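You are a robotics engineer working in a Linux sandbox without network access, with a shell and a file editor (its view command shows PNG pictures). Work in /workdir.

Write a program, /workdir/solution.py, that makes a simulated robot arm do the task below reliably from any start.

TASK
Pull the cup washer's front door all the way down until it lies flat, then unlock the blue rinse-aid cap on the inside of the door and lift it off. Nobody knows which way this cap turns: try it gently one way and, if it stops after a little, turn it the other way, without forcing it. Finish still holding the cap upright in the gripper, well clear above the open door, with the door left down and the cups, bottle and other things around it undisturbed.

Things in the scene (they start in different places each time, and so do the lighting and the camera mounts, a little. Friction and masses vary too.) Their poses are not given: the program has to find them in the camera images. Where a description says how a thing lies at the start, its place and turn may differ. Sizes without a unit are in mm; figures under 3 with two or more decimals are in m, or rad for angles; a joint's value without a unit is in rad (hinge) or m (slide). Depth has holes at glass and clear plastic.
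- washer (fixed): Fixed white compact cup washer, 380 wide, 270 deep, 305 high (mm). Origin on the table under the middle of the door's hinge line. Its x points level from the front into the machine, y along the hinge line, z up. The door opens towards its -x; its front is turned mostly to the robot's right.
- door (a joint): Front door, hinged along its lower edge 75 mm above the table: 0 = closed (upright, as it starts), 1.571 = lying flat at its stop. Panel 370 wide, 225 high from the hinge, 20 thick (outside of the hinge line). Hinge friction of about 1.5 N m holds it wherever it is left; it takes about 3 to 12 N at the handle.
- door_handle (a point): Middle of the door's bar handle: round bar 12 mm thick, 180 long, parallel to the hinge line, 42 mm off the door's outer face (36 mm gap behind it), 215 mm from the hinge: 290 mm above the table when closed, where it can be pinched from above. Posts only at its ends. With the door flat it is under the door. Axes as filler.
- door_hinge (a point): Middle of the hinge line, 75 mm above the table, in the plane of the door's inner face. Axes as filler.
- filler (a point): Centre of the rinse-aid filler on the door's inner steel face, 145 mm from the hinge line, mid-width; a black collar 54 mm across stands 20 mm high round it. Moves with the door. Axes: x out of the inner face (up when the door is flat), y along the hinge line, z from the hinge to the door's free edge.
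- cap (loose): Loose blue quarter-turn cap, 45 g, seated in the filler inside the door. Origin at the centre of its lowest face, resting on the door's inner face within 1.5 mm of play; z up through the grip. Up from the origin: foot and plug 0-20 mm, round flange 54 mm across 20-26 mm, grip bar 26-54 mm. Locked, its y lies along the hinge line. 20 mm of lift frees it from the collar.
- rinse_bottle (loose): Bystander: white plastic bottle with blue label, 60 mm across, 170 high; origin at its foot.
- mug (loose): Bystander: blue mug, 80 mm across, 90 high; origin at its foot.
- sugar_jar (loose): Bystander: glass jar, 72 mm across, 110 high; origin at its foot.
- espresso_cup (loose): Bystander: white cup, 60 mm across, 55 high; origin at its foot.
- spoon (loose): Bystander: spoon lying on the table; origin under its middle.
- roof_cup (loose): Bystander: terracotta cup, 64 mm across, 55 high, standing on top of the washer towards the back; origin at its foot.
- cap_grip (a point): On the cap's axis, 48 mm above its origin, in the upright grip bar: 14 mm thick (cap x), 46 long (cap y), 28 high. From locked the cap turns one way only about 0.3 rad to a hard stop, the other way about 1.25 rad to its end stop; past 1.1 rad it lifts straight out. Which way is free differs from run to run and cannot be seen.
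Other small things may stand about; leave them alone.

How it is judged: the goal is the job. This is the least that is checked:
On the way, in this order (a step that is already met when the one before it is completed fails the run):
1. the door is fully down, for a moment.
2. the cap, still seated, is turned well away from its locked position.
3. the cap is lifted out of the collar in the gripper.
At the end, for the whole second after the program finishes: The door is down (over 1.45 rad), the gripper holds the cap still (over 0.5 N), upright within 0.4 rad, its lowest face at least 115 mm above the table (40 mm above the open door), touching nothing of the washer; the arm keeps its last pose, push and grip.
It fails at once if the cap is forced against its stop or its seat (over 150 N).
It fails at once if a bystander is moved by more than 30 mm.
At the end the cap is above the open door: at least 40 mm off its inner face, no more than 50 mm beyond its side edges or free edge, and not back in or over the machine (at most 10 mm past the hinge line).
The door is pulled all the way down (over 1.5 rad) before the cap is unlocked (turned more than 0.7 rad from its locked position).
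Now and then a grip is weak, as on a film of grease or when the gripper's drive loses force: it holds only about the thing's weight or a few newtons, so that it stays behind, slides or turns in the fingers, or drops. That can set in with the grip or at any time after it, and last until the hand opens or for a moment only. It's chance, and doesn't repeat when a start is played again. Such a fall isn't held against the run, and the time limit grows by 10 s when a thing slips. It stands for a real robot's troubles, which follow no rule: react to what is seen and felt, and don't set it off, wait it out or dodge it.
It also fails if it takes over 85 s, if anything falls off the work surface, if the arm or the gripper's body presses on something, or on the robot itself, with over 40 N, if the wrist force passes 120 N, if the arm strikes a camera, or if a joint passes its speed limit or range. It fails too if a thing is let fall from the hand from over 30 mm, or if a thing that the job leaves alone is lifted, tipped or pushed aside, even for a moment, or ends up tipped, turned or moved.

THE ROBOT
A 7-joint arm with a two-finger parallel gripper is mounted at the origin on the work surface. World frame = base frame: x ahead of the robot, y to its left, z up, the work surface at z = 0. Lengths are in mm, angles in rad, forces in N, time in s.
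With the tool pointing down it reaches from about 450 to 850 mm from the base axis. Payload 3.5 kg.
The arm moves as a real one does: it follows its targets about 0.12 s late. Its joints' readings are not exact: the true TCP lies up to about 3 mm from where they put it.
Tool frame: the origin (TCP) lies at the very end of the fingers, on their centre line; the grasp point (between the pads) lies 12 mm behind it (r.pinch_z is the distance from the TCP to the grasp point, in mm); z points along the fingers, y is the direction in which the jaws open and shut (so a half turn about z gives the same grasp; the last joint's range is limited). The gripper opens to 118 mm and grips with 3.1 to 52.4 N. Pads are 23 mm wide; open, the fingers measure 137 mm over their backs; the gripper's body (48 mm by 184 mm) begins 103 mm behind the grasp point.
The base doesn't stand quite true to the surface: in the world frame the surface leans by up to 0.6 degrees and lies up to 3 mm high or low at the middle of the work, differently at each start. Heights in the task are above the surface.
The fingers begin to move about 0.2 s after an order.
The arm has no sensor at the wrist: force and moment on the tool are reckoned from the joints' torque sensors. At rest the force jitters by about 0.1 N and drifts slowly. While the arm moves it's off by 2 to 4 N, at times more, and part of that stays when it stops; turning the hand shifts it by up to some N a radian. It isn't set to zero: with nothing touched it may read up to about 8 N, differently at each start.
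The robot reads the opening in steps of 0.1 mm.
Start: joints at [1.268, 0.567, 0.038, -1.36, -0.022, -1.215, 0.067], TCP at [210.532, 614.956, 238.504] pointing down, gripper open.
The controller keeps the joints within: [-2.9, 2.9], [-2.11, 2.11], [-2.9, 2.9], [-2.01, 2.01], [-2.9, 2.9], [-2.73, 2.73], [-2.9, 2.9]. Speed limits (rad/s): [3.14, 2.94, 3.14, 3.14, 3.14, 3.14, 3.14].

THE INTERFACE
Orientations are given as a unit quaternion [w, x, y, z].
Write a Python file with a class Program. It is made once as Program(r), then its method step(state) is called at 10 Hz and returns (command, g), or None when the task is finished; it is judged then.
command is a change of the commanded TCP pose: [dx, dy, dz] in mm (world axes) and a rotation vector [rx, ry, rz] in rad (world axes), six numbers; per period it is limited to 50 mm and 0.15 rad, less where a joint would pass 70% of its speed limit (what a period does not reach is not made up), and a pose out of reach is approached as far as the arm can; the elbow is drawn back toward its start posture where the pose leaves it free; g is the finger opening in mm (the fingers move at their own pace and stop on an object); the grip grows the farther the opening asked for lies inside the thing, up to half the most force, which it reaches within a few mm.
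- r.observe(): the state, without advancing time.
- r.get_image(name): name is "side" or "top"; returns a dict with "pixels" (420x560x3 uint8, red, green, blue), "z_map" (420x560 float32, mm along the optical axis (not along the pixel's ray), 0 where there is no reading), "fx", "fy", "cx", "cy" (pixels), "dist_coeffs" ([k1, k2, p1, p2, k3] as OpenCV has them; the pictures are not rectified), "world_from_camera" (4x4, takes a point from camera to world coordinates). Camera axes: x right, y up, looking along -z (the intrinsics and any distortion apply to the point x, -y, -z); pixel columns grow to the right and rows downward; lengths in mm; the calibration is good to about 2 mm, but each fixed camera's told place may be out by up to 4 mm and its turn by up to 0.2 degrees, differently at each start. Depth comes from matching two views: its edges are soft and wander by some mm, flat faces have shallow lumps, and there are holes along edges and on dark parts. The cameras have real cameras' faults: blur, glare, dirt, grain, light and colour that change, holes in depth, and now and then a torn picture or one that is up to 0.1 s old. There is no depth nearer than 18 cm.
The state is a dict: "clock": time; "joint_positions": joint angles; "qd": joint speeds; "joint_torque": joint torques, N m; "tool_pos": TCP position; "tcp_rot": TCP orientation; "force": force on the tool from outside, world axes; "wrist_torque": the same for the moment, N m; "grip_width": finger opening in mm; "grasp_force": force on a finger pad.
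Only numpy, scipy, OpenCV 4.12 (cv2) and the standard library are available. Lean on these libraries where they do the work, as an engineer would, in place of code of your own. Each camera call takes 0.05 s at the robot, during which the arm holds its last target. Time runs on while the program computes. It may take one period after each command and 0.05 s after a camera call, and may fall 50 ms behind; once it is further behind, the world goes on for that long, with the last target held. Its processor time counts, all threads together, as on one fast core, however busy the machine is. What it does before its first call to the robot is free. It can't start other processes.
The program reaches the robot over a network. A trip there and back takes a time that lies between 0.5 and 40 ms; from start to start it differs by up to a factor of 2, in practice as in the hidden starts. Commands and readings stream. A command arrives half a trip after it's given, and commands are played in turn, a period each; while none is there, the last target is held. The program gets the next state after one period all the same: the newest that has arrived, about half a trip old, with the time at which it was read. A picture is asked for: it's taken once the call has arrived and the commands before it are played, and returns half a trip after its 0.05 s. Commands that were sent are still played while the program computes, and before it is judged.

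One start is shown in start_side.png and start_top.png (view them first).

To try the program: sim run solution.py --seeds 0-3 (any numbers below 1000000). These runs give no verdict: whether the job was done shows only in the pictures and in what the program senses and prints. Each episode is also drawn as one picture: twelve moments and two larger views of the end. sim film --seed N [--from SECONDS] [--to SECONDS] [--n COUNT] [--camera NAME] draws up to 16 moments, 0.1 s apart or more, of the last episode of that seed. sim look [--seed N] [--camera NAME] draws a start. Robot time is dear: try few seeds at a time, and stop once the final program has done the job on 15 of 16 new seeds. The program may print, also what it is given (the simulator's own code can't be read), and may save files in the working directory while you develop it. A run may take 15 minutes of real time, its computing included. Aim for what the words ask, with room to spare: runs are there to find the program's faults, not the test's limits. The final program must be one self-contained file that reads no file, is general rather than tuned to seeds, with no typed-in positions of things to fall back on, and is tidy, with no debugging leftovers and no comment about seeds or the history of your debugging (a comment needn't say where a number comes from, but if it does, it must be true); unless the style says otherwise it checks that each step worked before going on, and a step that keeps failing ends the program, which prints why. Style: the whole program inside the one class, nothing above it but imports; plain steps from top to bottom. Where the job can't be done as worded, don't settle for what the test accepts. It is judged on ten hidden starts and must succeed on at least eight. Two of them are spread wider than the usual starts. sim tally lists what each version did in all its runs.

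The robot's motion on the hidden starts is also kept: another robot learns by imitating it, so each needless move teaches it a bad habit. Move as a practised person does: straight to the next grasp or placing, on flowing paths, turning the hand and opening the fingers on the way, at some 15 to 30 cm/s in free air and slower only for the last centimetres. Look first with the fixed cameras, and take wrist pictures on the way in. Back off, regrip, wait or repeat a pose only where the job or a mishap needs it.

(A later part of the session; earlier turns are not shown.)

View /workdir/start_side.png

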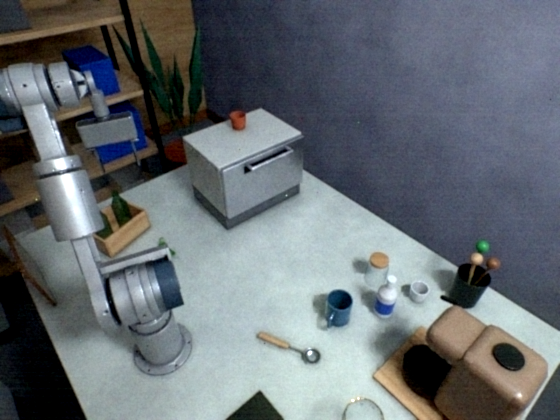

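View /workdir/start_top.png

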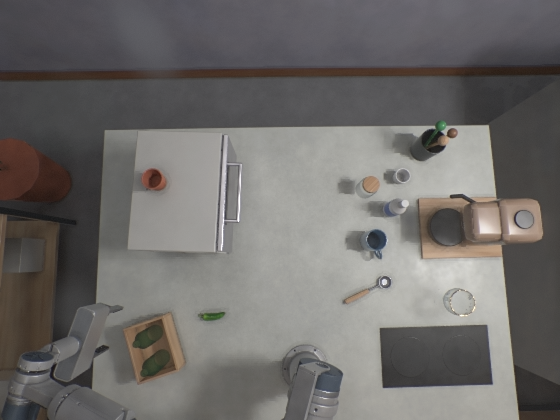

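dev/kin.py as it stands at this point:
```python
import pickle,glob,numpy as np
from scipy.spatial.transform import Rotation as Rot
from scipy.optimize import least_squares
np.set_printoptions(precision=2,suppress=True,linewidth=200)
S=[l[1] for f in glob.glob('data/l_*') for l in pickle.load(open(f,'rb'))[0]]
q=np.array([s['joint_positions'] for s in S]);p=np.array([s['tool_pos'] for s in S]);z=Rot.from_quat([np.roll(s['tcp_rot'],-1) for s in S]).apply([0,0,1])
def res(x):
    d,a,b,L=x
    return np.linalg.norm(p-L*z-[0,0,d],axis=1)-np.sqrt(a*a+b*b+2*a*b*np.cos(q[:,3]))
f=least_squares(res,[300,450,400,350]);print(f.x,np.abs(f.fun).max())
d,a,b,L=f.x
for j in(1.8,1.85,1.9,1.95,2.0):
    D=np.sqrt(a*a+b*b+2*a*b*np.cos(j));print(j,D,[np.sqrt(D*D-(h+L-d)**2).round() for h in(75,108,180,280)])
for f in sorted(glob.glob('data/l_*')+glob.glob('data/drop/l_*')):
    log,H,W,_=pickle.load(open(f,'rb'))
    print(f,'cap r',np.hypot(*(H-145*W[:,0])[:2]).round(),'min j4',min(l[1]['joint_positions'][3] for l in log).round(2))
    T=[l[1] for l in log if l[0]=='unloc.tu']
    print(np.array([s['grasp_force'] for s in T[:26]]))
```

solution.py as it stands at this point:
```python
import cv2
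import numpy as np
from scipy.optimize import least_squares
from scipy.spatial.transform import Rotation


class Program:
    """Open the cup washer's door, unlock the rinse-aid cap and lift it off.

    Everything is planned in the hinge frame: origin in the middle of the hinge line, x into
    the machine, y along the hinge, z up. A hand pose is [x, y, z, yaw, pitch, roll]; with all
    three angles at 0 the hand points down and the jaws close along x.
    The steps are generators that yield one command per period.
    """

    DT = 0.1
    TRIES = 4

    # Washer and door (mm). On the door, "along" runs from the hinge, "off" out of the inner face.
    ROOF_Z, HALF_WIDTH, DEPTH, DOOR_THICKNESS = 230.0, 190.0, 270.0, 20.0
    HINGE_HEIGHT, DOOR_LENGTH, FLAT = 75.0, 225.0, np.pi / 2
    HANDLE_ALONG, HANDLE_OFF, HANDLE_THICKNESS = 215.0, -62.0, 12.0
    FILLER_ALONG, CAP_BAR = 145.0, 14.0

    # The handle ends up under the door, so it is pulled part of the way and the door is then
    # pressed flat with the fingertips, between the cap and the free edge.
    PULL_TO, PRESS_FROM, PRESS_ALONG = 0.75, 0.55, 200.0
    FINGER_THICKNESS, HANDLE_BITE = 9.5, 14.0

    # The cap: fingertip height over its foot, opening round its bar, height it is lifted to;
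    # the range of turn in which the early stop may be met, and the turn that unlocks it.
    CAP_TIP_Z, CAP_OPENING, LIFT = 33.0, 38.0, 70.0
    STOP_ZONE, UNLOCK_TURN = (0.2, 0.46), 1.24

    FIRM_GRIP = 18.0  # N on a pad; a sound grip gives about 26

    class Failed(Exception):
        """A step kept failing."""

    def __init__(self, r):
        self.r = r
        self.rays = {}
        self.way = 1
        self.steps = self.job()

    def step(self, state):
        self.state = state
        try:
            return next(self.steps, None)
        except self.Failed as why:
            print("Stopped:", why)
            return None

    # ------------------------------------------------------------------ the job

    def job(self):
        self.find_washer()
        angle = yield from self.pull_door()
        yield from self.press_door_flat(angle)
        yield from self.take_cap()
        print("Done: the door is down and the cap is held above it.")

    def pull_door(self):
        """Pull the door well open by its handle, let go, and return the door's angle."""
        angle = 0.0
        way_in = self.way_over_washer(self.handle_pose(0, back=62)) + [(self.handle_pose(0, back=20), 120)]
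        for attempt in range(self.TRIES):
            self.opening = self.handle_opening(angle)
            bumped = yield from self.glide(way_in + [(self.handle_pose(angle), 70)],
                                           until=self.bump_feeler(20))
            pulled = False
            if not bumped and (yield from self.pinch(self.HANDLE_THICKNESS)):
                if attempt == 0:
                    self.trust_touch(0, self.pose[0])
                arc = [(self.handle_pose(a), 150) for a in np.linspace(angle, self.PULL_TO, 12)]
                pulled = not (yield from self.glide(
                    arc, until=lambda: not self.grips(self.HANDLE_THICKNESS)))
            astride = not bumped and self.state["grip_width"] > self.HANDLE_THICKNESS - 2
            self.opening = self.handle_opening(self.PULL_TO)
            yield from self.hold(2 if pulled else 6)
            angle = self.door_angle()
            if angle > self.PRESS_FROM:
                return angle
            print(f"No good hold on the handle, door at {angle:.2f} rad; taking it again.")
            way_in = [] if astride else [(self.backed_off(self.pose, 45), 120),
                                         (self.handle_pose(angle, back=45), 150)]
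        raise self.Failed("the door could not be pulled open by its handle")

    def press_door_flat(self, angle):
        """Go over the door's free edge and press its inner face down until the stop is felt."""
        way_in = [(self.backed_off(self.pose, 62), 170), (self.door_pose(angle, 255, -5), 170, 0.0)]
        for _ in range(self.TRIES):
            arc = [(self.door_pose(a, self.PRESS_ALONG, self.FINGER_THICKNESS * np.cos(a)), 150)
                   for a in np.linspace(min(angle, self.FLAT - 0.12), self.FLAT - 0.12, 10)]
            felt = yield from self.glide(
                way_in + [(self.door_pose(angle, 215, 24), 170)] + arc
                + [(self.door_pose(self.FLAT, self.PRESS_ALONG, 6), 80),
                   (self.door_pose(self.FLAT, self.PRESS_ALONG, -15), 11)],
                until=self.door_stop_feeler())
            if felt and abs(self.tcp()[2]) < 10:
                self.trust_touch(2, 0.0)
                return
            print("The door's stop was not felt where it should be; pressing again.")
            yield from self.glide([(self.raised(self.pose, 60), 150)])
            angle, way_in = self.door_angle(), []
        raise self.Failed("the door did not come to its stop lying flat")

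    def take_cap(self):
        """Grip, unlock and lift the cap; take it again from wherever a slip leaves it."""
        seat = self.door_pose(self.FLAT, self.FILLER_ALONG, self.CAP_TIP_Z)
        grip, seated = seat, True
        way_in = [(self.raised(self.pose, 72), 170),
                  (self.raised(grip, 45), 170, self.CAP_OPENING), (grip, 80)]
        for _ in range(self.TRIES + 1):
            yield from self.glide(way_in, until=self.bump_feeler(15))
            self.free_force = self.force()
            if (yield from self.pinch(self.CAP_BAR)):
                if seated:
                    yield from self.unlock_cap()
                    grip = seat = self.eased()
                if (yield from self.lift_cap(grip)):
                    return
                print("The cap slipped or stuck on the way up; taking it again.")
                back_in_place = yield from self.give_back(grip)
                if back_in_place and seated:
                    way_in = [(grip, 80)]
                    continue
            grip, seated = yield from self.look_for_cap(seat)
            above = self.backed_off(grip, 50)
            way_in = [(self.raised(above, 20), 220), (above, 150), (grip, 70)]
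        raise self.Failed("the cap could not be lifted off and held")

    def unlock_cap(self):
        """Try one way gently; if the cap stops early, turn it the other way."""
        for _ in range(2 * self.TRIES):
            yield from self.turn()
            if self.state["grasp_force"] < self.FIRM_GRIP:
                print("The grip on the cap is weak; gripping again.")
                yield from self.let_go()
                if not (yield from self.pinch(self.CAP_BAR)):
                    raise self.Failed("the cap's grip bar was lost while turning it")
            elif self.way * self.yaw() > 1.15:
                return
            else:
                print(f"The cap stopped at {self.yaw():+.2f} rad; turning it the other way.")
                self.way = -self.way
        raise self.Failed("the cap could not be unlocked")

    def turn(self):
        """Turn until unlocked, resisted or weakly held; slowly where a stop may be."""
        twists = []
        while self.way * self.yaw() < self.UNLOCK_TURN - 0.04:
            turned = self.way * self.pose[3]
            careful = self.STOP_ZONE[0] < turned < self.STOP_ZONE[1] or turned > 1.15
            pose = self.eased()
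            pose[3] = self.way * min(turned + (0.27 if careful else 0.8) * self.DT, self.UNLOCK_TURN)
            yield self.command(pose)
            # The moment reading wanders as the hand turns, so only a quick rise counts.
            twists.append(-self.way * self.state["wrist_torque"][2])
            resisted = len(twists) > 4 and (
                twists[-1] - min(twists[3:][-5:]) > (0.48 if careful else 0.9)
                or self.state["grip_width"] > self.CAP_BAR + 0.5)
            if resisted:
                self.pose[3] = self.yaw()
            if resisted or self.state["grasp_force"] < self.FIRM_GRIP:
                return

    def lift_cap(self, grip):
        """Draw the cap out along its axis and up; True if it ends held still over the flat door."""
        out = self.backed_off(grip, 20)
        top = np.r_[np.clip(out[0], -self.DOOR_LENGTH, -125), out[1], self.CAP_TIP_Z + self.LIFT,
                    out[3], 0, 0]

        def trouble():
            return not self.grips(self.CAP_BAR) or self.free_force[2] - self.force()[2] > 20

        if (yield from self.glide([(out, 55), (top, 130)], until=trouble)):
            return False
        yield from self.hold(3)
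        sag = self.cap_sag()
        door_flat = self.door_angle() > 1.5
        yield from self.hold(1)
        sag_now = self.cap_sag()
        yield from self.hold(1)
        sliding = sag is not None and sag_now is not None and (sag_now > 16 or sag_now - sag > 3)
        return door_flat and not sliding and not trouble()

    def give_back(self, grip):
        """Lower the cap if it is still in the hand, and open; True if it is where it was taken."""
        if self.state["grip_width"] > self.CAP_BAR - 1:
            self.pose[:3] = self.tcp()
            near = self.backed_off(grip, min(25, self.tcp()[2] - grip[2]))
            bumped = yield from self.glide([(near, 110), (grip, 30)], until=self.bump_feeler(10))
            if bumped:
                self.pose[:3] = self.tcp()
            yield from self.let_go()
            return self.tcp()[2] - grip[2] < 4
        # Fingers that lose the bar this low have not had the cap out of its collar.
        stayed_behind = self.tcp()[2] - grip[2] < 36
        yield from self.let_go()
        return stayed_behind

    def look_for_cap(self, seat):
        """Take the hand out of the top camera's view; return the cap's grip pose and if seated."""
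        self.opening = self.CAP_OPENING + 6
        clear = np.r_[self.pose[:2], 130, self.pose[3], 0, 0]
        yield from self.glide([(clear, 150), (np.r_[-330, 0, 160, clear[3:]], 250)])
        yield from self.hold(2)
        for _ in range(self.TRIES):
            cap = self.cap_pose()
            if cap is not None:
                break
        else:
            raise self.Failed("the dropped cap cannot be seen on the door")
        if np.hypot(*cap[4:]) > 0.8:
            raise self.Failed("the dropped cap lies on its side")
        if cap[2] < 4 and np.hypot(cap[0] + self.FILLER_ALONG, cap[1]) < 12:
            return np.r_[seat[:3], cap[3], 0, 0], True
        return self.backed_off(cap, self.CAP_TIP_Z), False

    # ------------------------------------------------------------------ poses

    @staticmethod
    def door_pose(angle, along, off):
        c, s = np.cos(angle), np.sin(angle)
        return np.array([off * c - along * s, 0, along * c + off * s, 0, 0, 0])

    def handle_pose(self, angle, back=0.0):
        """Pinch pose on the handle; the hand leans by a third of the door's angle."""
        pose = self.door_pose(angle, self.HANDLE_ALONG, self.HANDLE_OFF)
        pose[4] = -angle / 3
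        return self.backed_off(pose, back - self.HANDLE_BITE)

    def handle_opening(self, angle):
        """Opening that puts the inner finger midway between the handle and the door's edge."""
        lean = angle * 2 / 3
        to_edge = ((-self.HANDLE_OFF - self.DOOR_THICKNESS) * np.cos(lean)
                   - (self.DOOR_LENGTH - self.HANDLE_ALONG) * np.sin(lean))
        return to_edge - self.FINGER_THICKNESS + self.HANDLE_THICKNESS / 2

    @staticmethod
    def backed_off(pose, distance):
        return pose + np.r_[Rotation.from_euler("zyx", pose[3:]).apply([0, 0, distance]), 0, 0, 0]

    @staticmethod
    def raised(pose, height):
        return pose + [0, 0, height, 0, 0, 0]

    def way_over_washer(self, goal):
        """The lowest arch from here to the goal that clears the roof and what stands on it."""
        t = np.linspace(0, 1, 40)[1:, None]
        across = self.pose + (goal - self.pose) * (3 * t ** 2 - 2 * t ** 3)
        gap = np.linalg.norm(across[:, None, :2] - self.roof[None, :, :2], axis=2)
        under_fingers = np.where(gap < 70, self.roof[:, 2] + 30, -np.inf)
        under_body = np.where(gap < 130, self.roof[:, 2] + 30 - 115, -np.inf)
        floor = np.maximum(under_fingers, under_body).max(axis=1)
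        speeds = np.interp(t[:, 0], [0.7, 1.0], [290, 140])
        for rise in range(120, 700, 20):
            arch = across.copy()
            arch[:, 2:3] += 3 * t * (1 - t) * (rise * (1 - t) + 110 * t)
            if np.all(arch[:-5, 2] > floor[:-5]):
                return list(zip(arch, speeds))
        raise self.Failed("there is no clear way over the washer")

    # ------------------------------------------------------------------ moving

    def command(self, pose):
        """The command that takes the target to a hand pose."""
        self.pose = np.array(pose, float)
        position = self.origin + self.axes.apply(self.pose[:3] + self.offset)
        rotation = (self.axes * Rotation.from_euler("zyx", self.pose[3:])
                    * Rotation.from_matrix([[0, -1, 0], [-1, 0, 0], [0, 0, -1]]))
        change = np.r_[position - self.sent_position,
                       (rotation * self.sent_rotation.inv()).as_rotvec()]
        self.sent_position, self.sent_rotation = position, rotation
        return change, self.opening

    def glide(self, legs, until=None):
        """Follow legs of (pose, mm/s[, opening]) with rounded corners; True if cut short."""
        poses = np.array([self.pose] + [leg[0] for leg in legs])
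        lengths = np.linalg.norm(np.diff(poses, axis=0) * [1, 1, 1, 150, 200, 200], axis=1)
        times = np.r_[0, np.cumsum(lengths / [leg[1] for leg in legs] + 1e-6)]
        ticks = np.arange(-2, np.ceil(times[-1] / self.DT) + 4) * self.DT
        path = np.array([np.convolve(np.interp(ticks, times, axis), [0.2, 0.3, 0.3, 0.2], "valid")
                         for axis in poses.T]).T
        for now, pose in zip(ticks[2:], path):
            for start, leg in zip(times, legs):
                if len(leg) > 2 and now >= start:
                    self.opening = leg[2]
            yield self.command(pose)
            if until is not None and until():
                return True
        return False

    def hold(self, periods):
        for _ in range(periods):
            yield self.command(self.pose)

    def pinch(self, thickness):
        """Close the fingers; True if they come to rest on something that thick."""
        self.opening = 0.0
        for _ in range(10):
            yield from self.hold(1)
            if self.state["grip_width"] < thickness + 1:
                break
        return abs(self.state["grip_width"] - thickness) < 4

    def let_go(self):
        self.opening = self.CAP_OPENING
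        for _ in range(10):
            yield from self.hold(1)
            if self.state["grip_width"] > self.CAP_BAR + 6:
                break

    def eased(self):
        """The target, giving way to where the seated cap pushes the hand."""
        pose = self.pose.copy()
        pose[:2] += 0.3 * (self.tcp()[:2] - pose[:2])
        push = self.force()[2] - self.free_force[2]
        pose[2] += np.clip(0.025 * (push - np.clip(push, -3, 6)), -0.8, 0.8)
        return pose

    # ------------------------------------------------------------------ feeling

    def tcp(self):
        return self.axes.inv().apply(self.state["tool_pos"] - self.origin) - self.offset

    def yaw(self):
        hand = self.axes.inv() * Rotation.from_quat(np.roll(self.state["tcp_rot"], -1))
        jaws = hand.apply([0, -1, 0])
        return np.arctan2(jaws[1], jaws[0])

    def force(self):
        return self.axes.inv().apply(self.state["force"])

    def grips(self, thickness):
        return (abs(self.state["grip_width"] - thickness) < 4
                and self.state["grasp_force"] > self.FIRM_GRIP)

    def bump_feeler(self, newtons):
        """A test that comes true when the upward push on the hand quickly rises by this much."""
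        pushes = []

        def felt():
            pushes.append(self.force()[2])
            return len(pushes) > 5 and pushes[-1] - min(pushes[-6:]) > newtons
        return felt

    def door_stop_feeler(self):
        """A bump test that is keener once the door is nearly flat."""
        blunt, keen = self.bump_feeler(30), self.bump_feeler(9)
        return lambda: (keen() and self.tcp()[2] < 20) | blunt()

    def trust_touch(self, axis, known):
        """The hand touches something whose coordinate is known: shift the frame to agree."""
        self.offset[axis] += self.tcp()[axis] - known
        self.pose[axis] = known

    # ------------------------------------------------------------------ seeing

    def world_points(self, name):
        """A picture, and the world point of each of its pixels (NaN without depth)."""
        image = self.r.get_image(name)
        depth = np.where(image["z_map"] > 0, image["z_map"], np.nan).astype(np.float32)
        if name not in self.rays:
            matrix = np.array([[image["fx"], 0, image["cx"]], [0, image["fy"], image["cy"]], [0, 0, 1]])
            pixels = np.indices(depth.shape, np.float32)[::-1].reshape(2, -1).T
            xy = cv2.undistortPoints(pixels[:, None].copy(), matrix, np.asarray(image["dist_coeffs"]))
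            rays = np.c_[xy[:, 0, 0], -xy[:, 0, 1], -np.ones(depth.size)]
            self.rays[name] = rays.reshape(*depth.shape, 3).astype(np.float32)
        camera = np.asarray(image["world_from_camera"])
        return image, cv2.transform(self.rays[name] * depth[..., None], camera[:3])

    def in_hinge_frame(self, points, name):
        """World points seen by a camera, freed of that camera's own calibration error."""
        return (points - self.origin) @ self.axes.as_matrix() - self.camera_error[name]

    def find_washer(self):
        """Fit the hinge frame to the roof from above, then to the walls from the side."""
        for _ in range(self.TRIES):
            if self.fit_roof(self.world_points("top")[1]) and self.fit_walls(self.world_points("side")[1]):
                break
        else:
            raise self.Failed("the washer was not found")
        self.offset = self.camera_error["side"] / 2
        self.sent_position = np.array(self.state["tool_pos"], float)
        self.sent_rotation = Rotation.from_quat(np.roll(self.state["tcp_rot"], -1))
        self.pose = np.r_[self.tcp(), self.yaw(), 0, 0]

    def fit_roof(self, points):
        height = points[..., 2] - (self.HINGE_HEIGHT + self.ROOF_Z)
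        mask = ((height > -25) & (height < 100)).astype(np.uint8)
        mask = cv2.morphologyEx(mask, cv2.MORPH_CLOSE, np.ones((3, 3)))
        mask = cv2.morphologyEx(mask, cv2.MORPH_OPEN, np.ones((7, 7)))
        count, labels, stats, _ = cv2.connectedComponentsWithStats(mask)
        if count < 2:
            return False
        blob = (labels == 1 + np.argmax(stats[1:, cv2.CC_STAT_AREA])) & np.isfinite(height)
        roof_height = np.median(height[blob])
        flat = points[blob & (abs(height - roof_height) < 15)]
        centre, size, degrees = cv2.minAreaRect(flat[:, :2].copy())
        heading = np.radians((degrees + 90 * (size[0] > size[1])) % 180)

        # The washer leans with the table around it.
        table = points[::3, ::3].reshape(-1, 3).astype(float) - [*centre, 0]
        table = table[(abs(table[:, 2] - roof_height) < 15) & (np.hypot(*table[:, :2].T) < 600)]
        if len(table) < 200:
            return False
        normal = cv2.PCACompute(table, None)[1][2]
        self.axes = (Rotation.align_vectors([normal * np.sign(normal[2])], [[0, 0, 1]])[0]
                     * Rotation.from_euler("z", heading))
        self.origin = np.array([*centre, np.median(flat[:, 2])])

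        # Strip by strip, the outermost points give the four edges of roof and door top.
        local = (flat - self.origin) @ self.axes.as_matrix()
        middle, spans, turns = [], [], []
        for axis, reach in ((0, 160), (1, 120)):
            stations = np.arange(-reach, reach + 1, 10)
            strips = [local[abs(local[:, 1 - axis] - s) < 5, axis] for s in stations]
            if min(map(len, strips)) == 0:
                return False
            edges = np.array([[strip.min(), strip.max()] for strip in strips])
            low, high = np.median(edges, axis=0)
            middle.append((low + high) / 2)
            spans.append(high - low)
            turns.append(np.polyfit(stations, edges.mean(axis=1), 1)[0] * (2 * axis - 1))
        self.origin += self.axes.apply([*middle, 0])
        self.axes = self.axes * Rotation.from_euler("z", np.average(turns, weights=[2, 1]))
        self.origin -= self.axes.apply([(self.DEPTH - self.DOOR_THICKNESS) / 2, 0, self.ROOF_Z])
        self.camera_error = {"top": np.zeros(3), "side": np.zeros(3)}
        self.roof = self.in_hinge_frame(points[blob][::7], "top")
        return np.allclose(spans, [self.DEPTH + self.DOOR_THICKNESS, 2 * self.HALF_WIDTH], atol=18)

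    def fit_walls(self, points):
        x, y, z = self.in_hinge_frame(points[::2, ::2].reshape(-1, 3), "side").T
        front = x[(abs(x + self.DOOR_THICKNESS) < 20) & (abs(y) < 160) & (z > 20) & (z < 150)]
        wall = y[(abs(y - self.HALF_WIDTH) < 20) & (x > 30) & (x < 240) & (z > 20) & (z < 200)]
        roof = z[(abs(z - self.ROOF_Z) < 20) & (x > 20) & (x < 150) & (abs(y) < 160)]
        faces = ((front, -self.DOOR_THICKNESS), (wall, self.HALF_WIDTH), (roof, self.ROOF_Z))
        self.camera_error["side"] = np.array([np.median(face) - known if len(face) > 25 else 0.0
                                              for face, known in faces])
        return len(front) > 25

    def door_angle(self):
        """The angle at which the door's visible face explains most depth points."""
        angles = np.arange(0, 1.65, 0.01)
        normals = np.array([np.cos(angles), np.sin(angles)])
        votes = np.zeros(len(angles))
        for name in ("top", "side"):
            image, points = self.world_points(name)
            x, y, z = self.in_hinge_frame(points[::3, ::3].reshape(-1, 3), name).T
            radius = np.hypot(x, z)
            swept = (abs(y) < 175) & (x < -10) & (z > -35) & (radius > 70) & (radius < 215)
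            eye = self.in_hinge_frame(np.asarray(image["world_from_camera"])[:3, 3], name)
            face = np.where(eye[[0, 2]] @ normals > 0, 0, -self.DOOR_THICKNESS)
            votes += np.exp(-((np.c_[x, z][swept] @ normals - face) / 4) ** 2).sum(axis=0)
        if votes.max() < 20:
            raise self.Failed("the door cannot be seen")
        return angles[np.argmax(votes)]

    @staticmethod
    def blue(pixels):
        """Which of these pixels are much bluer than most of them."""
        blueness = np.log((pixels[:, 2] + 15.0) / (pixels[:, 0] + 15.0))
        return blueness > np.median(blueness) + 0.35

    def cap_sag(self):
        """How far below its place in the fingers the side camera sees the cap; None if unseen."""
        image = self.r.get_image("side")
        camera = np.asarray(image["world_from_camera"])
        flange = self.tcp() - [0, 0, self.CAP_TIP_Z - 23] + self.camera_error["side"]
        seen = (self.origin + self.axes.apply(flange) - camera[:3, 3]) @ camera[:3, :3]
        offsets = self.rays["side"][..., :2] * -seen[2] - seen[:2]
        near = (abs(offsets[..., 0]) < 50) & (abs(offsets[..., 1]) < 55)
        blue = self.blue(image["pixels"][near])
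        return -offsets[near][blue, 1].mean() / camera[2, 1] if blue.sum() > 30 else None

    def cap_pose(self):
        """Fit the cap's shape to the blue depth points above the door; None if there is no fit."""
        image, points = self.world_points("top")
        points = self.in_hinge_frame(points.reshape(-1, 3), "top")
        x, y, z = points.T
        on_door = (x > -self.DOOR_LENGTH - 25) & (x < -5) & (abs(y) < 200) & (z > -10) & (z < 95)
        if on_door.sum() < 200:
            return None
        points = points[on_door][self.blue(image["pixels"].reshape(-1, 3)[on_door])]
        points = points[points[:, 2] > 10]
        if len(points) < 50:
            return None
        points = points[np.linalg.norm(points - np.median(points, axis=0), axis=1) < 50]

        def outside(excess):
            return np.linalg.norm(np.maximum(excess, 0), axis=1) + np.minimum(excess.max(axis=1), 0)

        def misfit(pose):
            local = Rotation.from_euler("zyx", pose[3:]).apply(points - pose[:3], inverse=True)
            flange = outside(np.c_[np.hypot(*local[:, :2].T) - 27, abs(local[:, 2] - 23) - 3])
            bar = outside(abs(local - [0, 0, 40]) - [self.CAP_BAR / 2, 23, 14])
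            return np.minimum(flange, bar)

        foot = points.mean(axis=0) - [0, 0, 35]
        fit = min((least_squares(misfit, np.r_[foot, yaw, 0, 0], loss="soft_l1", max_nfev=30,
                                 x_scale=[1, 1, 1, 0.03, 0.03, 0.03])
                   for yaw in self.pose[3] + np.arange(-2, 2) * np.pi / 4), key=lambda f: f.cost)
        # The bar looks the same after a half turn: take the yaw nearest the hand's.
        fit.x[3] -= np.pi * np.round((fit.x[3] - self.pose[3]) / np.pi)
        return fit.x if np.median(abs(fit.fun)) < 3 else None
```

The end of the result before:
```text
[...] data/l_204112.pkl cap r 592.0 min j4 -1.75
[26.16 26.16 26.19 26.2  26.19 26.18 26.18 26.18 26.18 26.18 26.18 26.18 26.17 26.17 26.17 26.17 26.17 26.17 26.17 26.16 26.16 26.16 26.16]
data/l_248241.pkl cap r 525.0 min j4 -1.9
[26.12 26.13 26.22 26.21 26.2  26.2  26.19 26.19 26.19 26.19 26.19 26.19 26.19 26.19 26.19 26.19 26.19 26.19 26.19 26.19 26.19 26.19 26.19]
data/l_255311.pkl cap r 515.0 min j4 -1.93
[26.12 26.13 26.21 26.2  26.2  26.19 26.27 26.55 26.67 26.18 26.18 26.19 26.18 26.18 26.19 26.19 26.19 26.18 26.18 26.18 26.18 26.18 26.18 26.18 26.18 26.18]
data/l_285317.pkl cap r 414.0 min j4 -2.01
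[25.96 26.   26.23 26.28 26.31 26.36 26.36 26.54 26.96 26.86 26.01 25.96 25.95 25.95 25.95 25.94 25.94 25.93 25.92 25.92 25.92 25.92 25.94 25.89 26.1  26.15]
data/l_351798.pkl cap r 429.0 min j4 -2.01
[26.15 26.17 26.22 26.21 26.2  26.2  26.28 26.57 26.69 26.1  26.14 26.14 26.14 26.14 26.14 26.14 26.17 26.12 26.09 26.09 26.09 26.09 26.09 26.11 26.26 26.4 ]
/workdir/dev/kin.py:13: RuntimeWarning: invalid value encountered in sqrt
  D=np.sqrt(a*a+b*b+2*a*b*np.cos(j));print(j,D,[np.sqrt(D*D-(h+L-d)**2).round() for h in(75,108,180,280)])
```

```bash
cd /workdir; cat > dev/kin.py <<'E'
import pickle,glob,numpy as np,itertools
from scipy.spatial.transform import Rotation as Rot
np.set_printoptions(precision=2,suppress=True,linewidth=200)
S=[l[1] for f in glob.glob('data/l_*') for l in pickle.load(open(f,'rb'))[0]]
q=np.array([s['joint_positions'] for s in S]);p=np.array([s['tool_pos'] for s in S]);T=Rot.from_quat([np.roll(s['tcp_rot'],-1) for s in S])
best=[]
for sg in itertools.product([1,-1],repeat=6):
    sg=(1,)+sg;R=[Rot.identity(len(q))]
    for i in range(7): R.append(R[-1]*Rot.from_rotvec(np.outer(q[:,i]*sg[i],[0,0,1] if i%2==0 else [0,1,0])))
    E=R[-1].inv()*T; best.append(((E*E.mean().inv()).magnitude().mean(),sg,R,E.mean()))
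e,sg,R,E=min(best,key=lambda b:b[0]);print(e,sg,E.as_matrix())
A=np.concatenate([r.as_matrix() for r in R],2).reshape(-1,24)
x=np.linalg.lstsq(A,p.ravel(),rcond=1e-6)[0];print(x.reshape(8,3),abs(A@x-p.ravel()).max())
pickle.dump((sg,x.reshape(8,3),E.as_matrix()),open('data/kin.pk','wb'))
E
python3 dev/kin.py
```

```text
9.15478053817837e-16 (1, 1, 1, -1, 1, -1, 1) [[-1. -0.  0.]
 [ 0. -1.  0.]
 [ 0.  0.  1.]]
[[  0.     0.   141.49]
 [ -0.    41.34 141.49]
 [  0.    41.34 257.18]
 [  0.   -34.57 257.17]
 [ -0.   -34.58 197.27]
 [  0.   -22.95 197.28]
 [  0.   -22.95 169.85]
 [  0.     0.   169.85]] 9.663381206337363e-13
```

```bash
cd /workdir; cat > dev/kin2.py <<'E'
import pickle,numpy as np
from scipy.spatial.transform import Rotation as Rot
from scipy.optimize import least_squares
np.set_printoptions(precision=2,suppress=True,linewidth=200)
sg,x,E=pickle.load(open('data/kin.pk','rb'))
def fk(q):
    R=np.eye(3);p=x[0].copy()
    for i in range(7):
        R=R@Rot.from_rotvec(q[i]*sg[i]*np.array([0,0,1] if i%2==0 else [0,1,0])).as_matrix();p+=R@x[i+1]
    return p,R
for z in(75,108,178,280):
  for j4 in(-1.9,-2.0):
    o=[]
    for j3 in(1,.5,.2,0,-.2,-.5,-.8,-1.2):
        def r(v):
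            p,R=fk([0,v[0],j3,j4,v[1],v[2],0]);return [(p[2]-z)/100,R[0,2],R[1,2]]
        v=least_squares(r,[.4,0,-.8]).x
        o.append(np.hypot(*fk([0,v[0],j3,j4,v[1],v[2],0])[0][:2]))
    print(z,j4,np.round(o))
E
python3 dev/kin2.py; python3 - <<'E'
import pickle,glob,numpy as np
for f in sorted(glob.glob('/workdir/data/l_*')+glob.glob('/workdir/data/drop/l_*')):
    log,H,W,_=pickle.load(open(f,'rb'))
    print(np.hypot(*(H-145*W[:,0])[:2]).round(),np.hypot(*(H-62*W[:,0])[:2]).round(),H.round(),np.degrees(np.arctan2(W[1,0],W[0,0])).round(),'j3 min',min(l[1]['joint_positions'][2] for l in log).round(2),'end',log[-1][1]['joint_positions'].round(2))
E
```

```text
75 -1.9 [603. 567. 541. 522. 503. 476. 452. 432.]
75 -2.0 [568. 531. 504. 485. 465. 437. 412. 392.]
108 -1.9 [592. 556. 531. 513. 495. 468. 445. 423.]
108 -2.0 [556. 519. 493. 475. 456. 429. 405. 382.]
178 -1.9 [562. 526. 501. 485. 468. 444. 421. 397.]
178 -2.0 [522. 486. 461. 444. 427. 403. 380. 355.]
280 -1.9 [495. 460. 437. 420. 404. 382. 362. 340.]
280 -2.0 [447. 413. 389. 373. 357. 334. 316. 299.]
446.0 487.0 [491. 183.  73.] 71.0 j3 min -0.74 end [ 0.25  0.28 -0.55 -1.92  0.19 -0.98 -1.29]
520.0 514.0 [515.  68.  77.] 90.0 j3 min -0.37 end [ 0.11  0.57 -0.29 -1.81  0.22 -0.79  0.03]
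505.0 536.0 [548. 140.  72.] 73.0 j3 min -0.44 end [-0.03  0.38 -0.34 -1.76  0.15 -1.03  1.11]
636.0 666.0 [604. 342.  76.] 91.0 j3 min -0.21 end [ 0.14  0.52 -0.07 -1.48  0.04 -1.15  1.3 ]
535.0 570.0 [594. 101.  76.] 65.0 j3 min -0.34 end [-0.15  0.36 -0.21 -1.73  0.08 -1.06  1.3 ]
630.0 650.0 [663. 106.  74.] 76.0 j3 min -0.25 end [-0.24  0.55 -0.06 -1.43  0.03 -1.17  1.15]
520.0 514.0 [515.  68.  77.] 90.0 j3 min -0.36 end [-0.13  0.39  0.06 -1.82 -0.03 -0.93 -1.29]
592.0 635.0 [643. 196.  75.] 68.0 j3 min -0.25 end [ 0.07  0.51  0.12 -1.62 -0.06 -1.02 -0.65]
525.0 540.0 [512. 224.  75.] 93.0 j3 min -0.29 end [ 0.17  0.4   0.06 -1.82 -0.04 -0.92 -1.04]
515.0 545.0 [559. 132.  74.] 72.0 j3 min -0.42 end [ 0.31  0.48 -0.37 -1.75  0.21 -0.95  1.4 ]
414.0 476.0 [456. 262.  76.] 64.0 j3 min -1.6 end [ 1.09  1.12 -1.53 -1.81  1.14 -1.44  1.01]
429.0 486.0 [456. 276.  75.] 70.0 j3 min -1.49 end [ 1.12  0.95 -1.37 -1.82  0.99 -1.26  1.05]
```

```bash
cd /workdir; python3 - <<'E'
s=open('solution.py').read()
def rep(a,b):
    global s
    assert s.count(a)==1,a
    s=s.replace(a,b)
def sec(a,b,new):
    global s
    i=s.index(a); j=s.index(b,i); s=s[:i]+new+s[j:]
rep("0.75, 0.55, 200.0","0.62, 0.5, 200.0")
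rep('''    FIRM_GRIP = 18.0  # N on a pad; a sound grip gives about 26
''','''    FIRM_GRIP = 18.0  # N on a pad; a sound grip gives about 26
    EASY_REACH = 520.0  # nearer to the base than this, the elbow gets close to its limit
''')
sec("    def pull_door","    def take_cap",'''    def pull_door(self):
        """Pull the door well open by its handle, let go, and return the door's angle."""
        angle = 0.0
        y = self.shift_for_reach(self.handle_pose(self.PULL_TO, 0), 55)
        handle = self.handle_pose(angle, y)
        way_in = self.way_over_washer(self.raised(handle, 62)) + [(self.raised(handle, 20), 120)]
        for attempt in range(self.TRIES):
            self.opening = self.handle_opening(angle)
            bumped = yield from self.glide(way_in + [(handle, 70)], until=self.bump_feeler(20))
            pulled = False
            if not bumped and (yield from self.pinch(self.HANDLE_THICKNESS)):
                if attempt == 0:
                    self.trust_touch(0, handle[0])
                arc = [(self.handle_pose(a, y), 150) for a in np.linspace(angle, self.PULL_TO, 12)]
                pulled = not (yield from self.glide(
                    arc, until=lambda: not self.grips(self.HANDLE_THICKNESS)))
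            astride = not bumped and self.state["grip_width"] > self.HANDLE_THICKNESS - 2
            if not pulled:
                self.pose[:3] = self.tcp()
            self.opening = self.handle_opening(self.PULL_TO)
            yield from self.hold(2 if pulled else 5)
            angle = self.door_angle()
            if angle > self.PRESS_FROM:
                return angle
            print(f"No good hold on the handle, door at {angle:.2f} rad; taking it again.")
            handle = self.handle_pose(angle, y)
            way_in = [] if astride else [(self.raised(self.pose, 45), 120), (self.raised(handle, 45), 150)]
        raise self.Failed("the door could not be pulled open by its handle")

    def press_door_flat(self, angle):
        """Go over the door's free edge and press its inner face down until the stop is felt."""
        y = self.shift_for_reach(self.door_pose(self.FLAT, self.PRESS_ALONG, 0), 130)
        over_edge = self.door_pose(angle, 252, -2, self.pose[1])
        way_in = [(self.raised(self.pose, 62), 170), (over_edge, 170, 0.0)]
        for _ in range(self.TRIES):
            inside = self.door_pose(angle, 218, 24, (self.pose[1] + y) / 2)
            arc = [(self.door_pose(a, self.PRESS_ALONG, self.FINGER_THICKNESS * np.cos(a), y), 160)
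                   for a in np.linspace(min(angle, self.FLAT - 0.12), self.FLAT - 0.12, 10)]
            creep = [(self.door_pose(self.FLAT, self.PRESS_ALONG, 6, y), 80),
                     (self.door_pose(self.FLAT, self.PRESS_ALONG, -15, y), 11)]
            felt = yield from self.glide(way_in + [(inside, 170)] + arc + creep,
                                         until=self.door_stop_feeler())
            if felt and abs(self.tcp()[2]) < 10:
                self.trust_touch(2, 0.0)
                return
            print("The door's stop was not felt where it should be; pressing again.")
            yield from self.glide([(self.raised(self.pose, 60), 150)])
            angle, way_in = self.door_angle(), []
        raise self.Failed("the door did not come to its stop lying flat")

''')
sec("    def take_cap","    def unlock_cap",'''    def take_cap(self):
        """Grip, unlock and lift the cap; take it again from wherever a slip leaves it."""
        seat = self.door_pose(self.FLAT, self.FILLER_ALONG, self.CAP_TIP_Z)
        grip, seated = seat, True
        # Close to the base the elbow has to swing out, which takes time.
        speed = np.interp(self.reach(seat), [420, 480], [110, 170])
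        way_in = [(self.raised(self.pose, 72), 170),
                  (self.raised(grip, 45), speed, self.CAP_OPENING), (grip, 80)]
        for _ in range(self.TRIES + 1):
            if way_in:
                yield from self.glide(way_in, until=self.bump_feeler(15))
            self.free_force = self.force()
            if (yield from self.pinch(self.CAP_BAR)):
                if seated:
                    yield from self.unlock_cap()
                    grip = seat = self.eased()
                if (yield from self.lift_cap(grip)):
                    return
                print("The cap slipped or stuck on the way up; taking it again.")
                if (yield from self.give_back(grip)) and seated:
                    way_in = [(grip, 80)] if self.pose[2] > grip[2] + 2 else []
                    continue
            grip, seated = yield from self.look_for_cap(seat)
            above = self.backed_off(grip, 50)
            way_in = [(self.raised(above, 20), speed), (above, 150), (grip, 70)]
        raise self.Failed("the cap could not be lifted off and held")

''')
sec("    def turn(self)","    def lift_cap",'''    def turn(self):
        """Turn until unlocked, resisted or weakly held; slowly where a stop may be."""
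        felt = []
        while self.way * self.yaw() < self.UNLOCK_TURN - 0.04:
            turned = self.way * self.pose[3]
            careful = self.STOP_ZONE[0] < turned < self.STOP_ZONE[1] or turned > 1.15
            pose = self.eased()
            pose[3] = self.way * min(turned + (0.27 if careful else 0.8) * self.DT, self.UNLOCK_TURN)
            yield self.command(pose)
            if self.state["grasp_force"] < self.FIRM_GRIP:
                return
            # A stop shows as a quick rise of the twisting moment, which is a noisy reading,
            # together with the bar starting to lever the pads apart.
            felt.append([-self.way * self.state["wrist_torque"][2], self.state["grasp_force"]])
            if len(felt) > 4:
                twist, levering = np.array(felt[-1]) - np.min(felt[3:][-5:], axis=0)
                if (twist > 0.3 and levering > 0.15) or self.state["grip_width"] > self.CAP_BAR + 0.5:
                    self.pose[3] = self.yaw()
                    return

''')
sec("        yield from self.hold(3)\n        sag =","    def give_back",'''        yield from self.hold(2)
        in_place = any(self.cap_sag() < 16 for _ in range(2))
        door_flat = self.door_angle() > 1.5
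        yield from self.hold(1)
        return in_place and door_flat and not trouble()

''')
rep("the side camera sees the cap; None if unseen.","the side camera sees the cap; 0 if unseen.")
rep("if blue.sum() > 30 else None","if blue.sum() > 30 else 0.0")
rep('''        top = np.r_[np.clip(out[0], -self.DOOR_LENGTH, -125), out[1], self.CAP_TIP_Z + self.LIFT,
                    out[3], 0, 0]
''','''        top = np.r_[out[:2], self.CAP_TIP_Z + self.LIFT, out[3], 0, 0]
''')
rep('''            self.pose[:3] = self.tcp()
            near = self.backed_off(grip, min(25, self.tcp()[2] - grip[2]))
            bumped = yield from self.glide([(near, 110), (grip, 30)], until=self.bump_feeler(10))
            if bumped:
                self.pose[:3] = self.tcp()
''','''            self.pose[2] = self.tcp()[2]
            risen = self.pose[2] - grip[2]
            way_down = [(self.backed_off(grip, min(risen, 25)), 110), (grip, 30)]
            if risen > 2 and (yield from self.glide(way_down, until=self.bump_feeler(10))):
                self.pose[2] = self.tcp()[2]
''')
sec("        yield from self.glide([(clear, 150)","        else:\n            raise self.Failed(\"the dropped cap cannot",'''        aside = np.r_[-330, 0, 170, clear[3:]]
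        aside[1] = self.shift_for_reach(aside, 180)
        yield from self.glide([(clear, 150), (aside, 250)])
        for _ in range(self.TRIES):
            yield from self.hold(2)
            cap = self.cap_pose()
            if cap is not None:
                break
''')
rep('''        if cap[2] < 4 and''','''        if cap[0] > -110:
            raise self.Failed("the dropped cap is too near the machine for the hand")
        if cap[2] < 4 and''')
sec("    @staticmethod\n    def door_pose","    @staticmethod\n    def backed_off",'''    @staticmethod
    def door_pose(angle, along, off, y=0.0):
        c, s = np.cos(angle), np.sin(angle)
        return np.array([off * c - along * s, y, along * c + off * s, 0, 0, 0])

    def handle_pose(self, angle, y):
        """Pinch pose on the handle; the hand stays upright and the round bar turns in it."""
        return self.raised(self.door_pose(angle, self.HANDLE_ALONG, self.HANDLE_OFF, y), -self.HANDLE_BITE)

    def handle_opening(self, angle):
        """Opening that puts the inner finger midway between the handle and the door's edge."""
        edge = self.door_pose(angle, self.DOOR_LENGTH, -self.DOOR_THICKNESS)
        return edge[0] - self.handle_pose(angle, 0)[0] - self.FINGER_THICKNESS + self.HANDLE_THICKNESS / 2

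    def reach(self, pose):
        return np.hypot(*(self.origin + self.axes.apply(pose[:3]))[:2])

    def shift_for_reach(self, pose, most):
        """The least shift along the hinge that takes a pose out to an easy reach."""
        return max(sorted(np.linspace(-most, most, 23), key=abs),
                   key=lambda y: min(self.reach(pose + [0, y, 0, 0, 0, 0]), self.EASY_REACH))

''')
open('solution.py','w').write(s)
E
rm data/l_*; sim run dev/wrap.py --seeds 11,12,15,16 | grep -v drawn
```

```text
seed 11: ran (18.89 s)
  peaks (forces smoothed over 0.04 s; joint_speed as a share of its limit): {'wrist_N': 30.87, 'joint_speed': 0.24}
  printed:
    door 0.59; The cap stopped at +0.30 rad; turning it the other way.
    sag 4.5; door 1.56; Done: the door is down and the cap is held above it.
    /workdir/data/l_285317.pkl origin [456. 262.  76.] [-0.003  0.002  1.122] side err [-0.4  0.   2.4] offset [ 1.8  0.  -4.6]
seed 12: ran (18.28 s)
  peaks (forces smoothed over 0.04 s; joint_speed as a share of its limit): {'wrist_N': 25.67, 'joint_speed': 0.25}
  printed:
    door 0.58; The cap stopped at +0.30 rad; turning it the other way.
    sag -0.3; door 1.56; Done: the door is down and the cap is held above it.
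    /workdir/data/l_351798.pkl origin [456. 276.  75.] [-7.000e-03 -1.000e-03  1.214e+00] side err [-3.6  0.   1.9] offset [-2.9  0.   0.5]
seed 15: ran (18.24 s)
  peaks (forces smoothed over 0.04 s; joint_speed as a share of its limit): {'wrist_N': 27.72, 'joint_speed': 0.24}
  printed:
    door 0.59; The cap stopped at +0.30 rad; turning it the other way.
    sag 5.0; door 1.56; Done: the door is down and the cap is held above it.
    /workdir/data/l_32513.pkl origin [510. 117.  78.] [ 0.004 -0.007  1.133] side err [-2.7  0.  -6.9] offset [-1.8  0.  -4.5]
seed 16: ran (17.55 s)
  peaks (forces smoothed over 0.04 s; joint_speed as a share of its limit): {'wrist_N': 23.41, 'joint_speed': 0.25}
  printed:
    door 0.62; The cap stopped at +0.30 rad; turning it the other way.
    sag 6.1; door 1.57; Done: the door is down and the cap is held above it.
    /workdir/data/l_278825.pkl origin [429. 166.  72.] [0.002 0.006 1.639] side err [ 3.1 -3.   6.1] offset [ 2.4 -1.5  5.8]
4 run
```

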